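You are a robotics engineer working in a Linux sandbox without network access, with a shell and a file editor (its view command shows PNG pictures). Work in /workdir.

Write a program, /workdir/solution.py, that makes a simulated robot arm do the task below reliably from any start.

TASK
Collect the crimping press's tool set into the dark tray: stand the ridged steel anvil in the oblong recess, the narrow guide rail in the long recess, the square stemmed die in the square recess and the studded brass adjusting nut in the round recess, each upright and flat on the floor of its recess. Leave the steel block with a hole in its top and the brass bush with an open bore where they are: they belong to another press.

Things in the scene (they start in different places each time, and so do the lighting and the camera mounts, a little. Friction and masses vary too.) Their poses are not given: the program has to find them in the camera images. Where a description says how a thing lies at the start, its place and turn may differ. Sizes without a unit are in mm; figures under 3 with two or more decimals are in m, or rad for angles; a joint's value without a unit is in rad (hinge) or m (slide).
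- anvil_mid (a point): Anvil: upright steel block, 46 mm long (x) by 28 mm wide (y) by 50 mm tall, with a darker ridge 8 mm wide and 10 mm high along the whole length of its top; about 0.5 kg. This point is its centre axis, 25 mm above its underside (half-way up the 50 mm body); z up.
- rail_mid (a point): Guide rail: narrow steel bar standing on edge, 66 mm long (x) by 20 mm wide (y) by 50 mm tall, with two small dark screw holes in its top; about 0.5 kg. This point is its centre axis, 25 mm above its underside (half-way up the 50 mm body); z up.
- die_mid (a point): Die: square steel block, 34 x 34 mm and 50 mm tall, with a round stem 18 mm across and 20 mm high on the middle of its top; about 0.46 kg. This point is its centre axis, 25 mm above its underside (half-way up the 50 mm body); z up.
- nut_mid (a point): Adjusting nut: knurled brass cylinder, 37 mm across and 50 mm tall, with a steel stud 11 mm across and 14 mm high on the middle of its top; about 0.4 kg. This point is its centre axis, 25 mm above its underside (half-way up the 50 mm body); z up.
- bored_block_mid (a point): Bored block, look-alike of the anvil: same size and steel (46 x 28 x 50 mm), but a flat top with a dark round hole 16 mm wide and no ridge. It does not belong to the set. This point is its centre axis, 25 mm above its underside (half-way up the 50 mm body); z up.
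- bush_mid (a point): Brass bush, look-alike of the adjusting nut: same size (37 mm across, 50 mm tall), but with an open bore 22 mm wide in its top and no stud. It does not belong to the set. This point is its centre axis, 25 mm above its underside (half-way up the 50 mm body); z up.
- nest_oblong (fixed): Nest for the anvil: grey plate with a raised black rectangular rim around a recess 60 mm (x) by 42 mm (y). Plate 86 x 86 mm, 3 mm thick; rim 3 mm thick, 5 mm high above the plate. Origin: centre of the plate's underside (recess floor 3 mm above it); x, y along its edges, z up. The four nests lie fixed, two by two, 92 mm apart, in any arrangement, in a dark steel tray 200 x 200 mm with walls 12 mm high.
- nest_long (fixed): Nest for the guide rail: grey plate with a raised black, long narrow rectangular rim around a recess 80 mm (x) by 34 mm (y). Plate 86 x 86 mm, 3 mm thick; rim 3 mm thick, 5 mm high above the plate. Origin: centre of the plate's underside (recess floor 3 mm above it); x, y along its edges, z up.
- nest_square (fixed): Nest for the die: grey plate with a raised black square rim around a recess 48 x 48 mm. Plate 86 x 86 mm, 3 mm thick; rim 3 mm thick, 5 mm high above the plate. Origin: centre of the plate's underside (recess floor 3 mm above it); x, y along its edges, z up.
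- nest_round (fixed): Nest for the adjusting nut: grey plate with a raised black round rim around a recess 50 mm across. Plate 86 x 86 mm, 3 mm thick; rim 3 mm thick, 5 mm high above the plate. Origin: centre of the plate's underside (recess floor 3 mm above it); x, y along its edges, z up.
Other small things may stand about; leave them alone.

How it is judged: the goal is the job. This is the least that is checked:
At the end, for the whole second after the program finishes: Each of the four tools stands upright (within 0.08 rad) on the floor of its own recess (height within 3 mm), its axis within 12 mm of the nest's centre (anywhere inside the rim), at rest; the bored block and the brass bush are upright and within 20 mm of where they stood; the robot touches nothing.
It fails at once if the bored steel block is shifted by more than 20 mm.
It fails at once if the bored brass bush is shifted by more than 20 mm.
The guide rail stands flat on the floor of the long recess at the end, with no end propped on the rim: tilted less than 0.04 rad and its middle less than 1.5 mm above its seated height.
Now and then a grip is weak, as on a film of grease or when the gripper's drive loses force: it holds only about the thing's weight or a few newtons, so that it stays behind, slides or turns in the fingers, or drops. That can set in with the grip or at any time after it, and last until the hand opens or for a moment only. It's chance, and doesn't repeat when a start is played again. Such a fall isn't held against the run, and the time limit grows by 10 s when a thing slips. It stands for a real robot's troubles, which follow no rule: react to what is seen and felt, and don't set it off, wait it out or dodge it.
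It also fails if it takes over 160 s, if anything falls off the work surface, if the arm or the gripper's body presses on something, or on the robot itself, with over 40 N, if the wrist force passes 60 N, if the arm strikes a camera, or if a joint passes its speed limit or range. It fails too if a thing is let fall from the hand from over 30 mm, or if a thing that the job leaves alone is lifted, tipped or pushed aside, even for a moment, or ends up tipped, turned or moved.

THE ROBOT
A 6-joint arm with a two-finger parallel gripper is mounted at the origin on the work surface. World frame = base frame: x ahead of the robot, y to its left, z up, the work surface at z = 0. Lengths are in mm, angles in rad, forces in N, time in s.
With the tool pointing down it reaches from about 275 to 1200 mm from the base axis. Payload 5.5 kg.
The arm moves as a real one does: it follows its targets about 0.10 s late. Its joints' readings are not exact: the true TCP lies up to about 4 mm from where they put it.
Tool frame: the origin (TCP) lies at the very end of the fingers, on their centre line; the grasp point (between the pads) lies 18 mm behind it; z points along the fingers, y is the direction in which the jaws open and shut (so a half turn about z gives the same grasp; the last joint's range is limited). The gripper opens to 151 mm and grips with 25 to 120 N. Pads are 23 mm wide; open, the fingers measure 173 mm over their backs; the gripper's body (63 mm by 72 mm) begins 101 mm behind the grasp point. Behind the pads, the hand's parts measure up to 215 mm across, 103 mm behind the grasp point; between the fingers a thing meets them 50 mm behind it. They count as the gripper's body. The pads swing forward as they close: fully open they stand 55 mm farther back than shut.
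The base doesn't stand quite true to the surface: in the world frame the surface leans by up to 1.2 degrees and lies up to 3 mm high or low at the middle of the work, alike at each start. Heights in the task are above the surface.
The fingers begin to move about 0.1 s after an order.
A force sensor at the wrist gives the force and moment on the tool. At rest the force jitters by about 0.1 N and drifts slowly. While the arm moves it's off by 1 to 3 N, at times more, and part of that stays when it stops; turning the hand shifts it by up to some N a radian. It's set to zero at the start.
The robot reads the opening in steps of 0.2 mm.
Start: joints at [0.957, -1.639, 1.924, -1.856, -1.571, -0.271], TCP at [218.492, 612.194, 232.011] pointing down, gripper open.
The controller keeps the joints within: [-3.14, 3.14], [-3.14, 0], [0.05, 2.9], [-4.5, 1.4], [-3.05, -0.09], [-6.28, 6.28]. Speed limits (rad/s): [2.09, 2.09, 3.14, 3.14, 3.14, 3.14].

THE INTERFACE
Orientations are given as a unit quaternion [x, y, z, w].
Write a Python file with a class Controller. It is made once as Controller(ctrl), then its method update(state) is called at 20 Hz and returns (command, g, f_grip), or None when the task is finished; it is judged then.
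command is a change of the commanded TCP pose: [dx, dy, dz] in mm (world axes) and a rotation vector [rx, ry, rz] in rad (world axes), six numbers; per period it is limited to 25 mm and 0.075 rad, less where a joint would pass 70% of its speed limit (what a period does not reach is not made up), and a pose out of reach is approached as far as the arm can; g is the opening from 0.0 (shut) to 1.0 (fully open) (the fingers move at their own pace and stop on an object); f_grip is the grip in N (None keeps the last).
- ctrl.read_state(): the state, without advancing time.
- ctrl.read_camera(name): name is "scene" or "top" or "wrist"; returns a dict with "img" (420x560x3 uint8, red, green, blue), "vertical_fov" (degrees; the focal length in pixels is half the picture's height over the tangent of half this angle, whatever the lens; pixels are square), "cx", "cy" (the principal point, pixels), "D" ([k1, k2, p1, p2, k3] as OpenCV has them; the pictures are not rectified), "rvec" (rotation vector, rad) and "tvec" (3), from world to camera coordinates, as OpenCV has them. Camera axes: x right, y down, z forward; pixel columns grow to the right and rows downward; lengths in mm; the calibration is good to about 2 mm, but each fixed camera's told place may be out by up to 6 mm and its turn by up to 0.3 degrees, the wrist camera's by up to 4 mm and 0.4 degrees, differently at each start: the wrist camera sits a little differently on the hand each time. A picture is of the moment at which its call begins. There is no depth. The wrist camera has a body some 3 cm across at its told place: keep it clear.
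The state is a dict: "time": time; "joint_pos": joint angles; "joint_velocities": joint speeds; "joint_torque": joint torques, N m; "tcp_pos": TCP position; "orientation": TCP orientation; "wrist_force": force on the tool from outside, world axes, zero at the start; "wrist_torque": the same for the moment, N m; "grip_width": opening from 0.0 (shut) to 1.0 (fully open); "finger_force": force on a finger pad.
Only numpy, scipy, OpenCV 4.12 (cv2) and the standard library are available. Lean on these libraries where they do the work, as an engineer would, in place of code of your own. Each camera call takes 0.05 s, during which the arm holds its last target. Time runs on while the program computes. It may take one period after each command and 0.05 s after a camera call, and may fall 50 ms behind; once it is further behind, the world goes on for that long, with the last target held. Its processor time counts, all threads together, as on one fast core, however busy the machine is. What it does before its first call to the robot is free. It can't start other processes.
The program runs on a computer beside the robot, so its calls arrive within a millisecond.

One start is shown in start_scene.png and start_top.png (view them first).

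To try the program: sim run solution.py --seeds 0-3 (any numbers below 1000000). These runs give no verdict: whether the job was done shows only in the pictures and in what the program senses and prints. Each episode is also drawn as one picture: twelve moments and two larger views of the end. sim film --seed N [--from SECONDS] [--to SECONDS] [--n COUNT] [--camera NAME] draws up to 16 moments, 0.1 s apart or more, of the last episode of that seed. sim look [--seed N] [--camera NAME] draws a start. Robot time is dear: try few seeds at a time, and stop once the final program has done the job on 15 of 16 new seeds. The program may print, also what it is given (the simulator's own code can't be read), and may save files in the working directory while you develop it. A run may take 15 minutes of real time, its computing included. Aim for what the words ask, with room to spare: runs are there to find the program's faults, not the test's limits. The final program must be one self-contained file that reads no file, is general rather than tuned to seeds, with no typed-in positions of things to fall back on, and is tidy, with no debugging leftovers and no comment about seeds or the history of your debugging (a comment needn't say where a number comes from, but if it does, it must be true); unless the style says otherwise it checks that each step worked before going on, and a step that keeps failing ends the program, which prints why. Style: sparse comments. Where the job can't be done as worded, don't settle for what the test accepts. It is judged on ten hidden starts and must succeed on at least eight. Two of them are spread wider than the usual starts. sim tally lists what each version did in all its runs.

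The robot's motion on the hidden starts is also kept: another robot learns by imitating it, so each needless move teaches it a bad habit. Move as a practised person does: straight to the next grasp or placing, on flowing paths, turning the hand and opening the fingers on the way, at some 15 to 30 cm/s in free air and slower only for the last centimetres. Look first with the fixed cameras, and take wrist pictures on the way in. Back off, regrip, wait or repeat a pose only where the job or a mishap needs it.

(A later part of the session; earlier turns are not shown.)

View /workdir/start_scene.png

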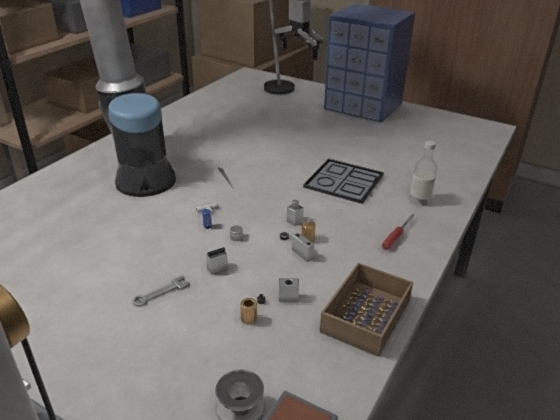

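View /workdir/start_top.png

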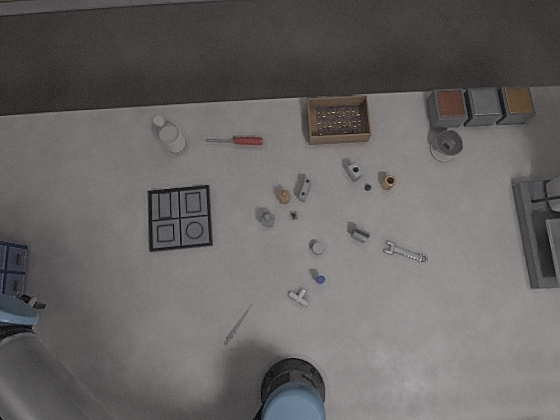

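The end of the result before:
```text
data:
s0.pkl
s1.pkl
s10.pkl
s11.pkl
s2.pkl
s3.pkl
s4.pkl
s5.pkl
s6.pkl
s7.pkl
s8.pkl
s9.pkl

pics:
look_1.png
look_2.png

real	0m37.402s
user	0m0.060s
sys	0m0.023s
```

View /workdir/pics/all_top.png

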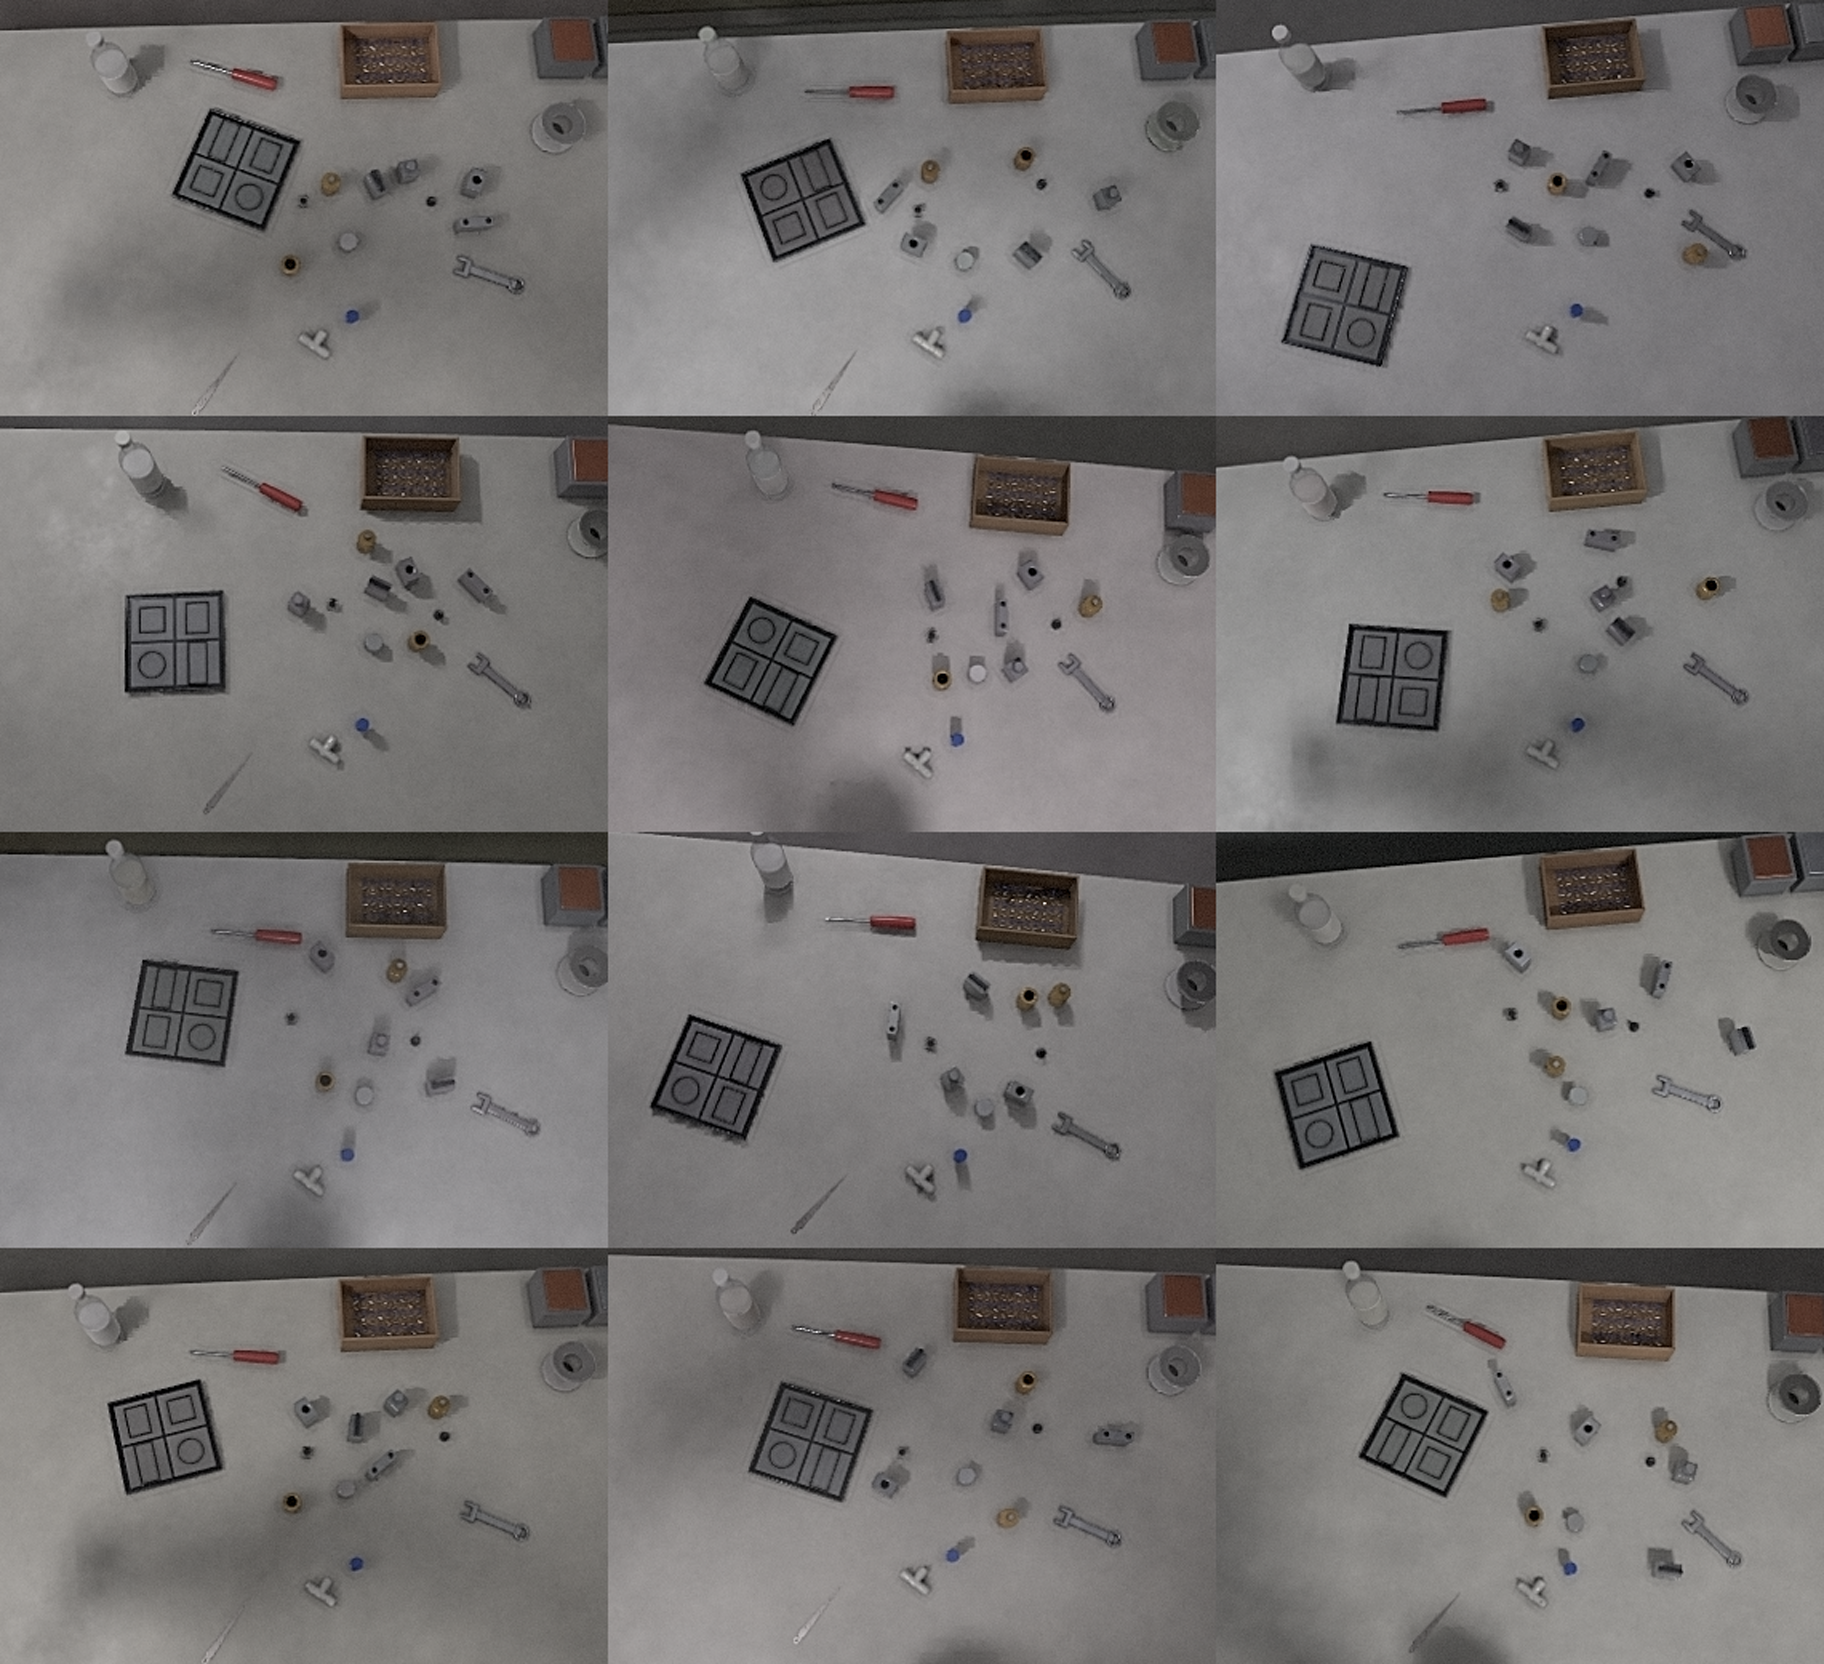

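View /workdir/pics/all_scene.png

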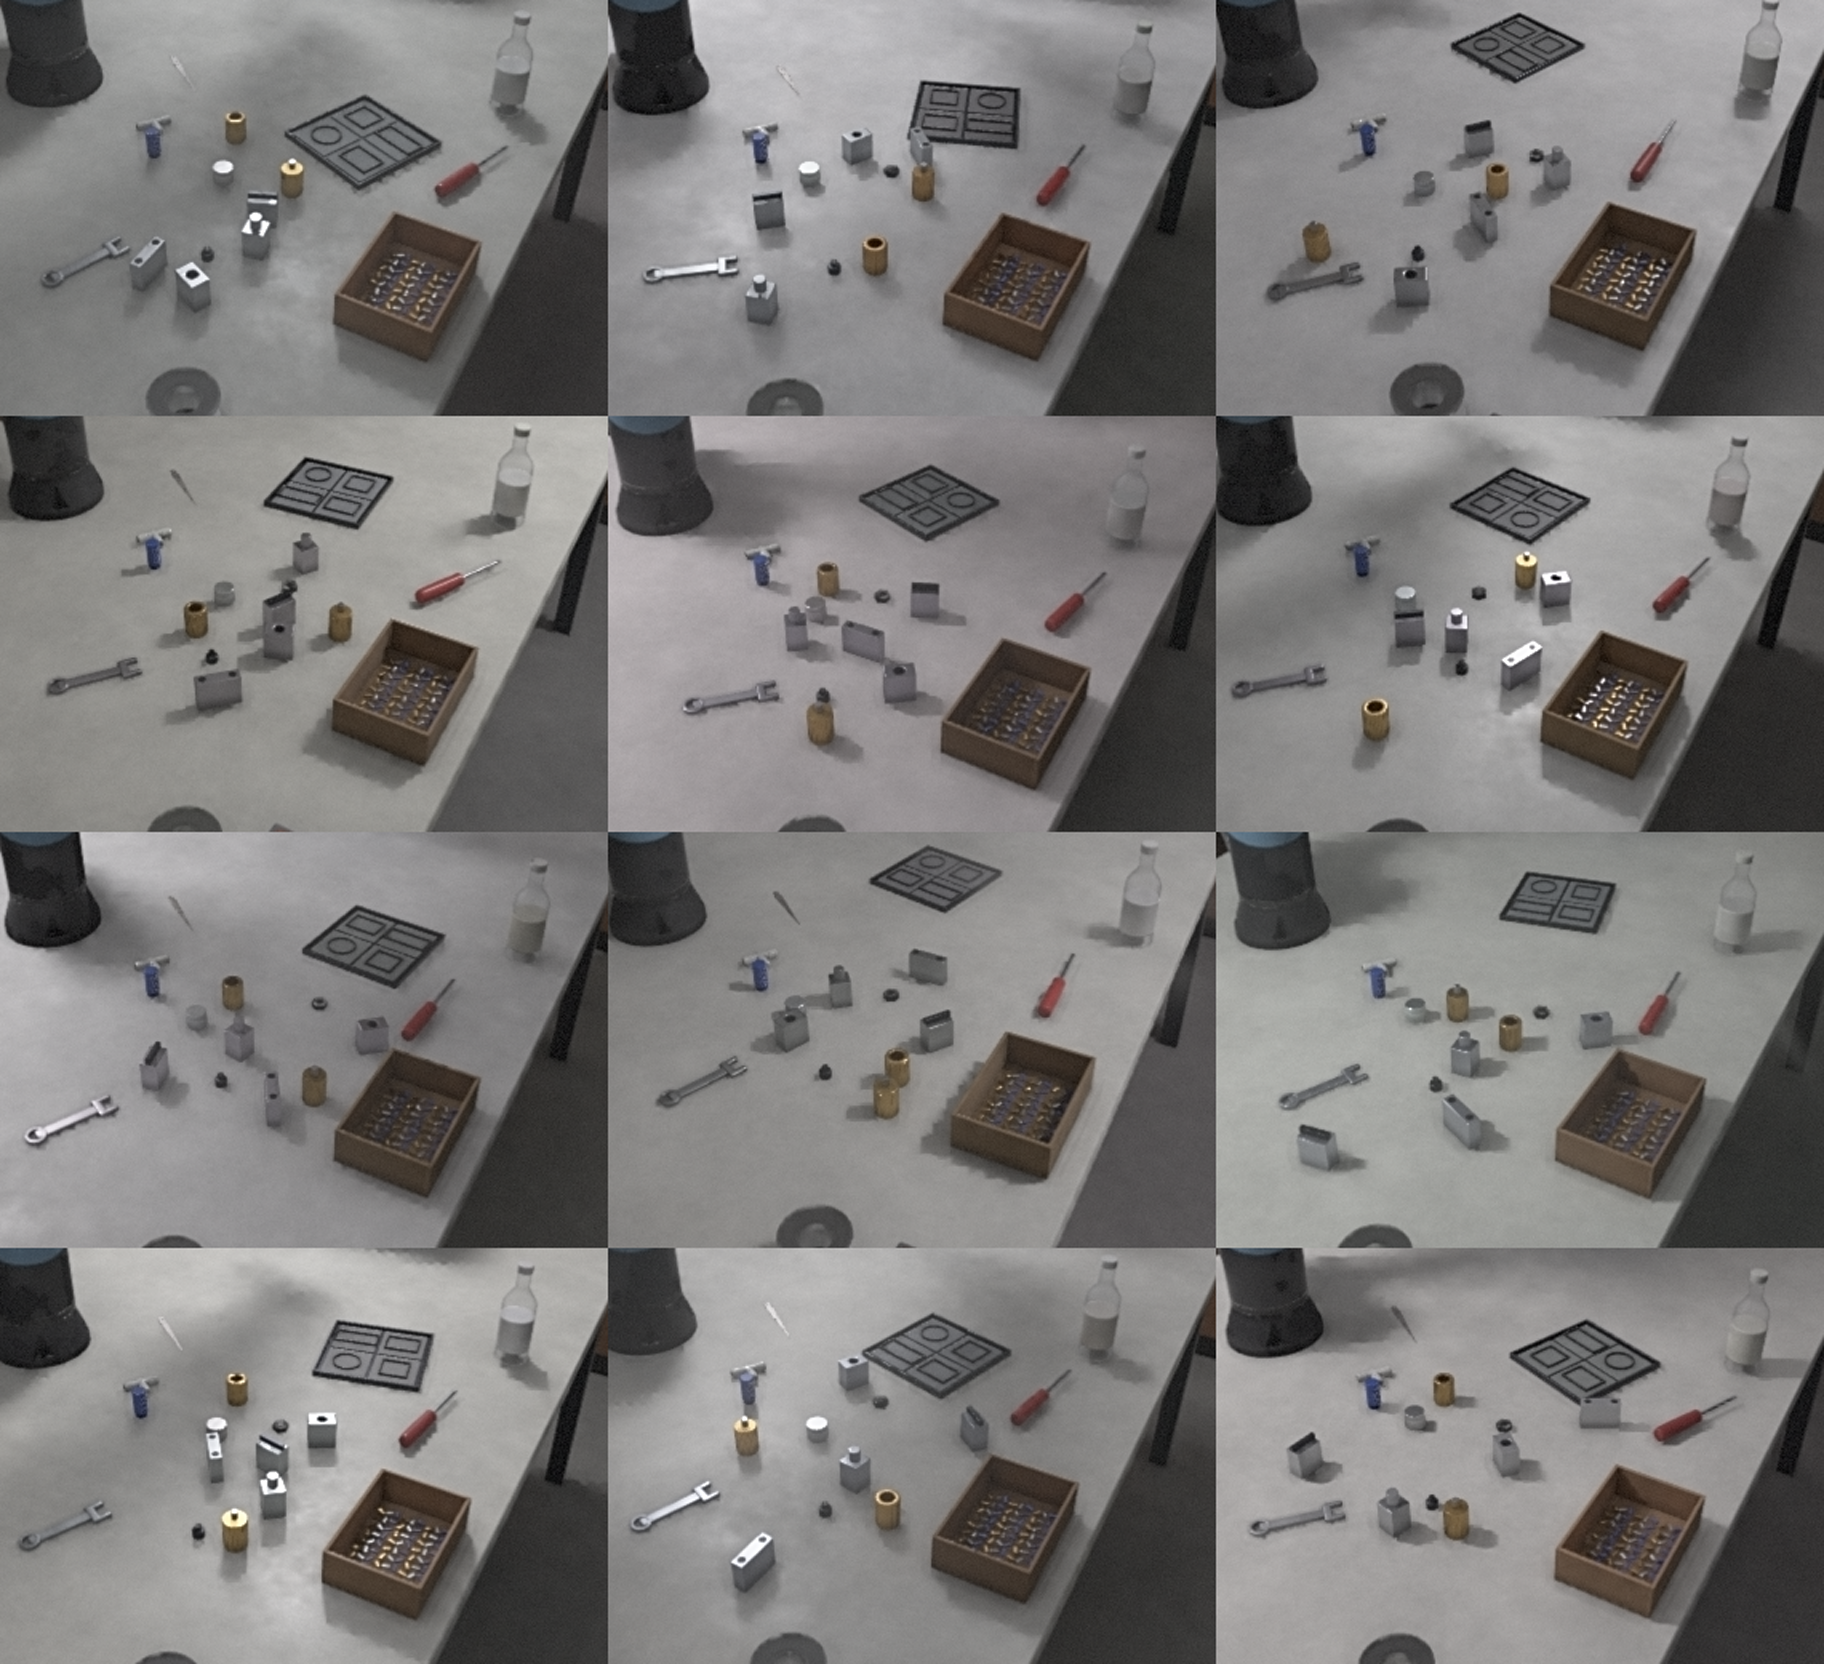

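```bash
cd /workdir; cat > dev/probe.py <<'E'
import numpy as np, pickle, time
from scipy.spatial.transform import Rotation as R
class Controller:
    def __init__(s, ctrl):
        s.c=ctrl; st=ctrl.read_state(); s.p=st['tcp_pos'].copy(); s.g=1.; s.gen=s.run(); s.fr=[]; s.log=[]
    def update(s, st):
        s.st=st; s.log.append((st,s.p.copy(),s.g))
        return next(s.gen,None)
    def snap(s):
        st=s.c.read_state(); s.fr.append((s.c.read_camera('wrist'),st))
    def step(s,d,r=0):
        s.p+=d; return (np.r_[d,0,0,r],s.g,60)
    def go(s,p,v=250,every=0,turn=0):
        a=s.p.copy(); n=int(np.linalg.norm(p-a)/v*20*1.5)+3; u0=0
        for i in range(1,n+1):
            u=i/n;u=u*u*(3-2*u)
            if every and i%every==0: s.snap()
            yield s.step(a+(p-a)*u-s.p,turn*(u-u0)); u0=u
    def wait(s,n):
        for i in range(n): yield s.step(np.zeros(3))
    def touch(s,x,y):
        yield from s.go(np.array([x,y,s.p[2]]))
        yield from s.go(np.array([x,y,16.]))
        yield from s.wait(4)
        f=s.st['wrist_force'][2]
        while s.st['wrist_force'][2]-f<4 and s.p[2]>-40: yield s.step(np.array([0,0,-.4]))
        print('touch',s.st['tcp_pos'],s.p,s.st['wrist_force'],s.st['grip_width']*151)
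        yield from s.go(np.array([x,y,110.]))
    def run(s):
        d={n:[s.c.read_camera(n) for _ in range(2)] for n in ("top","scene")}
        s.g=60/151
        yield from s.go(np.array([600,-100,190.]),every=6)
        yield from s.go(np.array([620,-150,110.]),every=4)
        s.g=0
        yield from s.wait(15); s.snap()
        yield from s.touch(480,-280)
        yield from s.touch(740,-100)
        yield from s.touch(680,360)
        yield from s.touch(400,220)
        s.g=60/151
        yield from s.touch(400,220)
        d['fr']=s.fr; d['log']=s.log
        pickle.dump(d,open('/workdir/data/probe0.pkl','wb'))
E
time sim run dev/probe.py --seeds 0
python3 -c "
import pickle,cv2,numpy as np
np.set_printoptions(precision=2,suppress=True,linewidth=200)
d=pickle.load(open('data/probe0.pkl','rb'))
I=[f[0]['img'][:,:,::-1] for f in d['fr']][-12:]
cv2.imwrite('pics/w.png',np.vstack([np.hstack(I[i*3:i*3+3]) for i in range(4)]))
for st,p,g in d['log'][:45]: print(round(st['time'],2),st['tcp_pos'],p,round(st['grip_width']*151,1),st['wrist_force'])
"
```

View /workdir/pics/w.png

```text
seed 0: ran (35.02 s, 0.12 s of it while the program computed)
  peaks (forces smoothed over 0.04 s; joint_speed as a share of its limit): {'wrist_N': 33.19, 'joint_speed': 0.25}
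  printed:
    touch [ 480.12743926 -280.09306256   -0.9789446 ] [ 480. -280.   -2.] [-7.18664626  7.83931555 23.19455725] 0.0
    touch [ 7.40078210e+02 -1.00015778e+02 -2.91736892e-01] [ 740.  -100.    -1.2] [-4.38446291  1.63430168 10.94526016] 0.0
    touch [680.11443612 360.03208758   5.81754878] [680.  360.    4.8] [-6.30188899 -2.60015081 14.45464221] 0.0
    touch [400.07456947 220.03742722   6.05037435] [400.  220.    5.2] [-6.6013262  -2.23202035 16.6291159 ] 0.0
    touch [4.00167059e+02 2.19996810e+02 1.87286189e-01] [400.  220.   -0.8] [-10.09777895  -3.27537278  25.55594117] 60.00347480106102
seed 0 drawn, picture: /workdir/pics/film_13_0.png
1 run
0.0 [218.49 612.17 231.99] [218.49 612.17 231.99] 151.1 [0. 0. 0.]
0.25 [218.49 612.19 231.99] [218.6  611.96 231.98] 151.1 [-0.08 -0.01  0.01]
0.3 [218.58 612.07 231.99] [218.94 611.33 231.95] 151.1 [-0.26  0.2   0.1 ]
0.35 [218.77 611.74 232.02] [219.5  610.29 231.88] 146.6 [-0.18  0.79  0.33]
0.4 [219.13 611.04 231.94] [220.27 608.85 231.8 ] 140.9 [-0.55  0.36  0.34]
0.45 [219.69 609.95 231.87] [221.26 607.01 231.69] 134.6 [-0.06  0.41  0.31]
0.55 [221.   607.52 231.73] [222.45 604.79 231.56] 119.0 [-0.45  0.56 -0.59]
0.6 [221.72 606.2  231.65] [223.84 602.19 231.41] 109.9 [-0.8   0.61 -0.16]
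0.65 [222.8  604.2  231.53] [225.42 599.23 231.23] 100.1 [-0.51  1.24  0.1 ]
0.7 [224.14 601.68 231.41] [227.2  595.91 231.04] 89.6 [-0.97  0.5  -0.19]
0.75 [225.72 598.72 231.22] [229.17 592.23 230.82] 80.7 [-1.28 -0.05  0.23]
0.8 [227.52 595.36 231.01] [231.32 588.22 230.58] 72.7 [-0.7   0.73 -0.59]
0.9 [230.71 589.38 230.64] [233.65 583.87 230.33] 60.2 [-0.84  0.39 -0.31]
0.95 [232.17 586.7  230.54] [236.16 579.2  230.05] 60.0 [-0.92  0.36 -0.45]
1.0 [234.21 582.93 230.31] [238.83 574.21 229.76] 60.0 [-0.18  0.91 -0.59]
1.05 [236.62 578.45 230.05] [241.67 568.91 229.44] 60.0 [-0.38  0.71  0.21]
1.1 [239.26 573.5  229.73] [244.67 563.31 229.11] 60.0 [-0.21  0.41 -0.29]
1.15 [242.12 568.18 229.41] [247.82 557.43 228.77] 60.0 [ 0.24  0.49 -0.1 ]
1.25 [246.89 559.2  228.9 ] [251.12 551.26 228.4 ] 60.0 [-0.85  0.86 -0.09]
1.3 [249.   555.31 228.68] [254.57 544.82 228.02] 60.0 [-1.73  1.11 -0.12]
1.35 [251.84 550.02 228.35] [258.17 538.11 227.63] 60.0 [-0.92  1.6  -1.27]
1.4 [255.15 543.85 227.98] [261.9  531.14 227.22] 60.0 [-0.31  1.88 -0.58]
1.45 [258.69 537.21 227.55] [265.76 523.93 226.79] 60.0 [-0.35 -0.64 -0.14]
1.5 [262.41 530.24 227.16] [269.75 516.48 226.35] 60.0 [ 0.14  1.34 -0.07]
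1.6 [268.61 518.8  226.55] [273.87 508.8  225.9 ] 60.0 [-0.63  1.76  0.07]
1.65 [271.26 513.86 226.26] [278.1  500.9  225.43] 60.0 [-0.51  2.14  0.93]
1.7 [274.75 507.28 225.84] [282.45 492.78 224.95] 60.0 [-0.53  0.97 -0.15]
1.75 [278.75 499.74 225.31] [286.91 484.46 224.46] 60.0 [-0.41  1.37 -0.5 ]
1.8 [283.07 491.76 224.9 ] [291.47 475.94 223.96] 60.0 [-1.    1.01 -0.34]
1.85 [287.55 483.49 224.46] [296.14 467.23 223.45] 60.0 [ 0.48  0.08 -0.54]
1.95 [294.79 469.91 223.64] [300.9  458.34 222.92] 60.0 [ 0.33  1.1  -0.62]
2.0 [297.87 464.21 223.34] [305.75 449.29 222.39] 60.0 [-0.8   1.47  0.23]
2.05 [301.94 456.66 222.92] [310.69 440.07 221.85] 60.0 [0.86 1.19 0.26]
2.1 [306.54 448.06 222.36] [315.71 430.69 221.29] 60.0 [-0.62  0.61  0.83]
2.15 [311.4  439.   221.84] [320.81 421.17 220.73] 60.0 [-0.96  1.16 -0.6 ]
2.2 [316.43 429.64 221.28] [325.98 411.52 220.16] 60.0 [-1.49 -0.17  0.16]
2.3 [324.47 414.47 220.34] [331.22 401.74 219.59] 60.0 [-0.88  2.05  0.47]
2.35 [327.89 408.2  220.04] [336.53 391.83 219.  ] 60.0 [-0.84  1.85 -0.43]
2.4 [332.36 399.91 219.56] [341.89 381.82 218.41] 60.0 [-0.49  0.79 -0.85]
2.45 [337.38 390.55 218.99] [347.31 371.7  217.81] 60.0 [-0.49  1.48 -0.48]
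2.5 [342.66 380.71 218.39] [352.78 361.49 217.21] 60.0 [-0.83  0.27 -0.54]
2.55 [348.06 370.65 217.8 ] [358.3  351.19 216.61] 60.0 [-0.41  0.3  -0.08]
2.65 [356.7  354.37 216.79] [363.85 340.82 215.99] 60.0 [-0.45  1.07 -0.02]
2.7 [360.31 347.68 216.44] [369.45 330.38 215.38] 60.0 [-1.16  2.63 -0.83]
2.75 [365.04 338.94 215.95] [375.07 319.88 214.76] 60.0 [ 0.25  2.17 -1.29]

real	0m47.773s
user	0m0.040s
sys	0m0.016s
```

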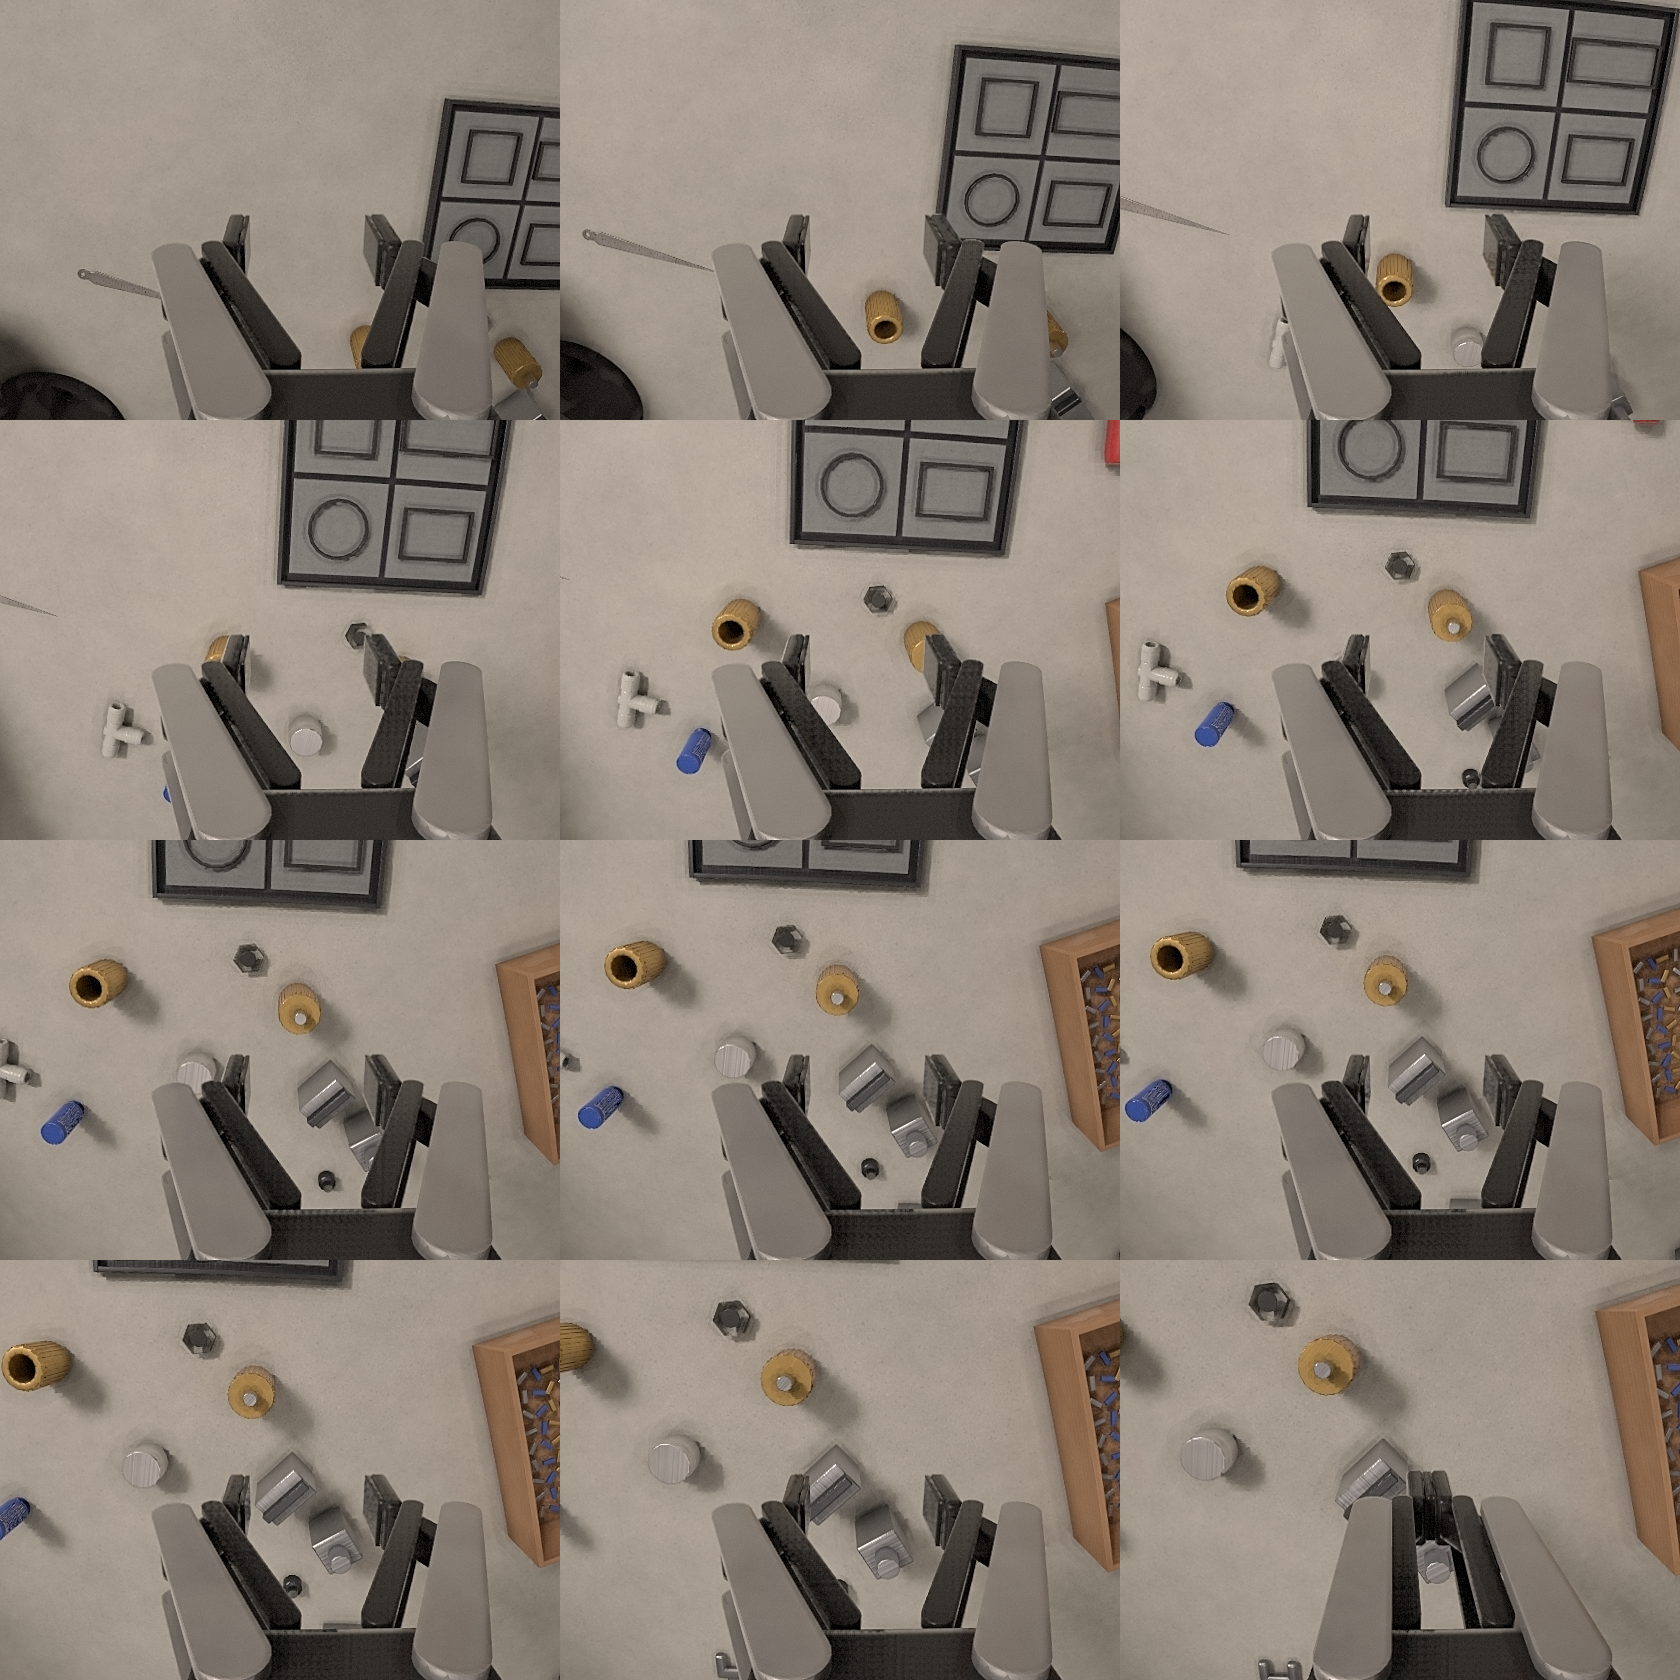

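```bash
cd /workdir; python3 -c "
import pickle,cv2,numpy as np
from scipy.spatial.transform import Rotation as R
np.set_printoptions(precision=2,suppress=True,linewidth=200)
d=pickle.load(open('data/probe0.pkl','rb'))
L=d['log'];i=[k for k,l in enumerate(L) if l[0]['wrist_force'][2]>8][0]
for st,p,g in L[i-10:i+5]: print(round(st['time'],2),st['tcp_pos'],p,st['wrist_force'],st['finger_force'])
rows=[]
for k in range(12):
  d=pickle.load(open(f'data/s{k}.pkl','rb'));c=d['wrist'][0];st=d['st']
  f=210/np.tan(np.radians(c['vertical_fov']/2));K=np.array([[f,0,c['cx']],[0,f,c['cy']],[0,0,1]])
  P=R.from_quat(st['orientation']).apply([[11.5,-75.5,-55],[-11.5,-75.5,-55],[11.5,75.5,-55],[-11.5,75.5,-55],[11.5,-75.5,-85],[11.5,75.5,-85]])+st['tcp_pos']
  uv=cv2.projectPoints(P,c['rvec'],c['tvec'],K,c['D'])[0][:,0]
  im=cv2.resize(c['img'][:,:,::-1],None,fx=4,fy=4,interpolation=cv2.INTER_CUBIC)
  for u in uv: cv2.circle(im,tuple(np.int32(u*4+1.5).tolist()),3,(0,0,255),-1)
  rows.append(np.hstack([im[940:1280,320:570],im[940:1280,1860:2110]]))
cv2.imwrite('pics/w.png',np.vstack([np.hstack(rows[i*4:i*4+4]) for i in range(3)]))
rows=[]
for k in (2,4,5,6):
  d=pickle.load(open(f'data/s{k}.pkl','rb'))
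  rows.append(cv2.resize(np.hstack([d['top'][0]['img'][140:260,250:430],d['scene'][0]['img'][205:325,170:350]])[:,:,::-1],None,fx=4,fy=4,interpolation=cv2.INTER_CUBIC))
cv2.imwrite('pics/z.png',np.vstack(rows))
"
```

View /workdir/pics/w.png

View /workdir/pics/z.png

View /workdir/pics/film_13_0.png

```text
11.55 [ 480.   -279.97    2.76] [ 480. -280.    2.] [-0.03  0.22  0.04] 0.0
11.6 [ 480.   -279.97    2.37] [ 480.  -280.     1.6] [-0.22  0.16  0.12] 0.0
11.65 [ 480.   -279.96    1.97] [ 480.  -280.     1.2] [0.01 0.19 0.45] 0.0
11.7 [ 480.   -279.99    1.57] [ 480.  -280.     0.8] [-0.16 -0.07  0.18] 0.0
11.75 [ 480.   -279.98    1.17] [ 480.  -280.     0.4] [ 0.13 -0.3   0.18] 0.0
11.8 [ 480.   -279.98    0.77] [ 480. -280.   -0.] [0.06 0.14 0.25] 0.0
11.85 [ 480.   -279.97    0.36] [ 480.  -280.    -0.4] [-0.09 -0.12  0.24] 0.0
11.9 [ 479.99 -279.96   -0.05] [ 480.  -280.    -0.8] [ 0.32 -0.06 -0.02] 0.0
11.95 [ 480.   -279.99   -0.43] [ 480.  -280.    -1.2] [ 0.57 -0.04 -0.12] 0.0
12.0 [ 480.03 -280.     -0.81] [ 480.  -280.    -1.6] [-0.36  0.35  2.69] 1.7027908866293728
12.05 [ 480.13 -280.09   -0.98] [ 480. -280.   -2.] [-7.19  7.84 23.19] 11.55268491535196
12.1 [ 480.17 -280.14   -1.03] [ 480.   -280.     -0.74] [-10.72  11.35  32.35] 16.158847209756715
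12.15 [ 480.08 -280.03   -0.73] [ 480.   -280.      2.81] [-0.41  0.87 -0.  ] 0.5286423931829631
12.2 [ 479.9  -279.83    0.74] [ 480.   -280.      8.34] [ 0.08 -0.33 -1.15] 0.0
12.25 [ 479.73 -279.7     4.24] [ 480.  -280.    15.5] [-0.05  1.03 -1.64] 0.0
```

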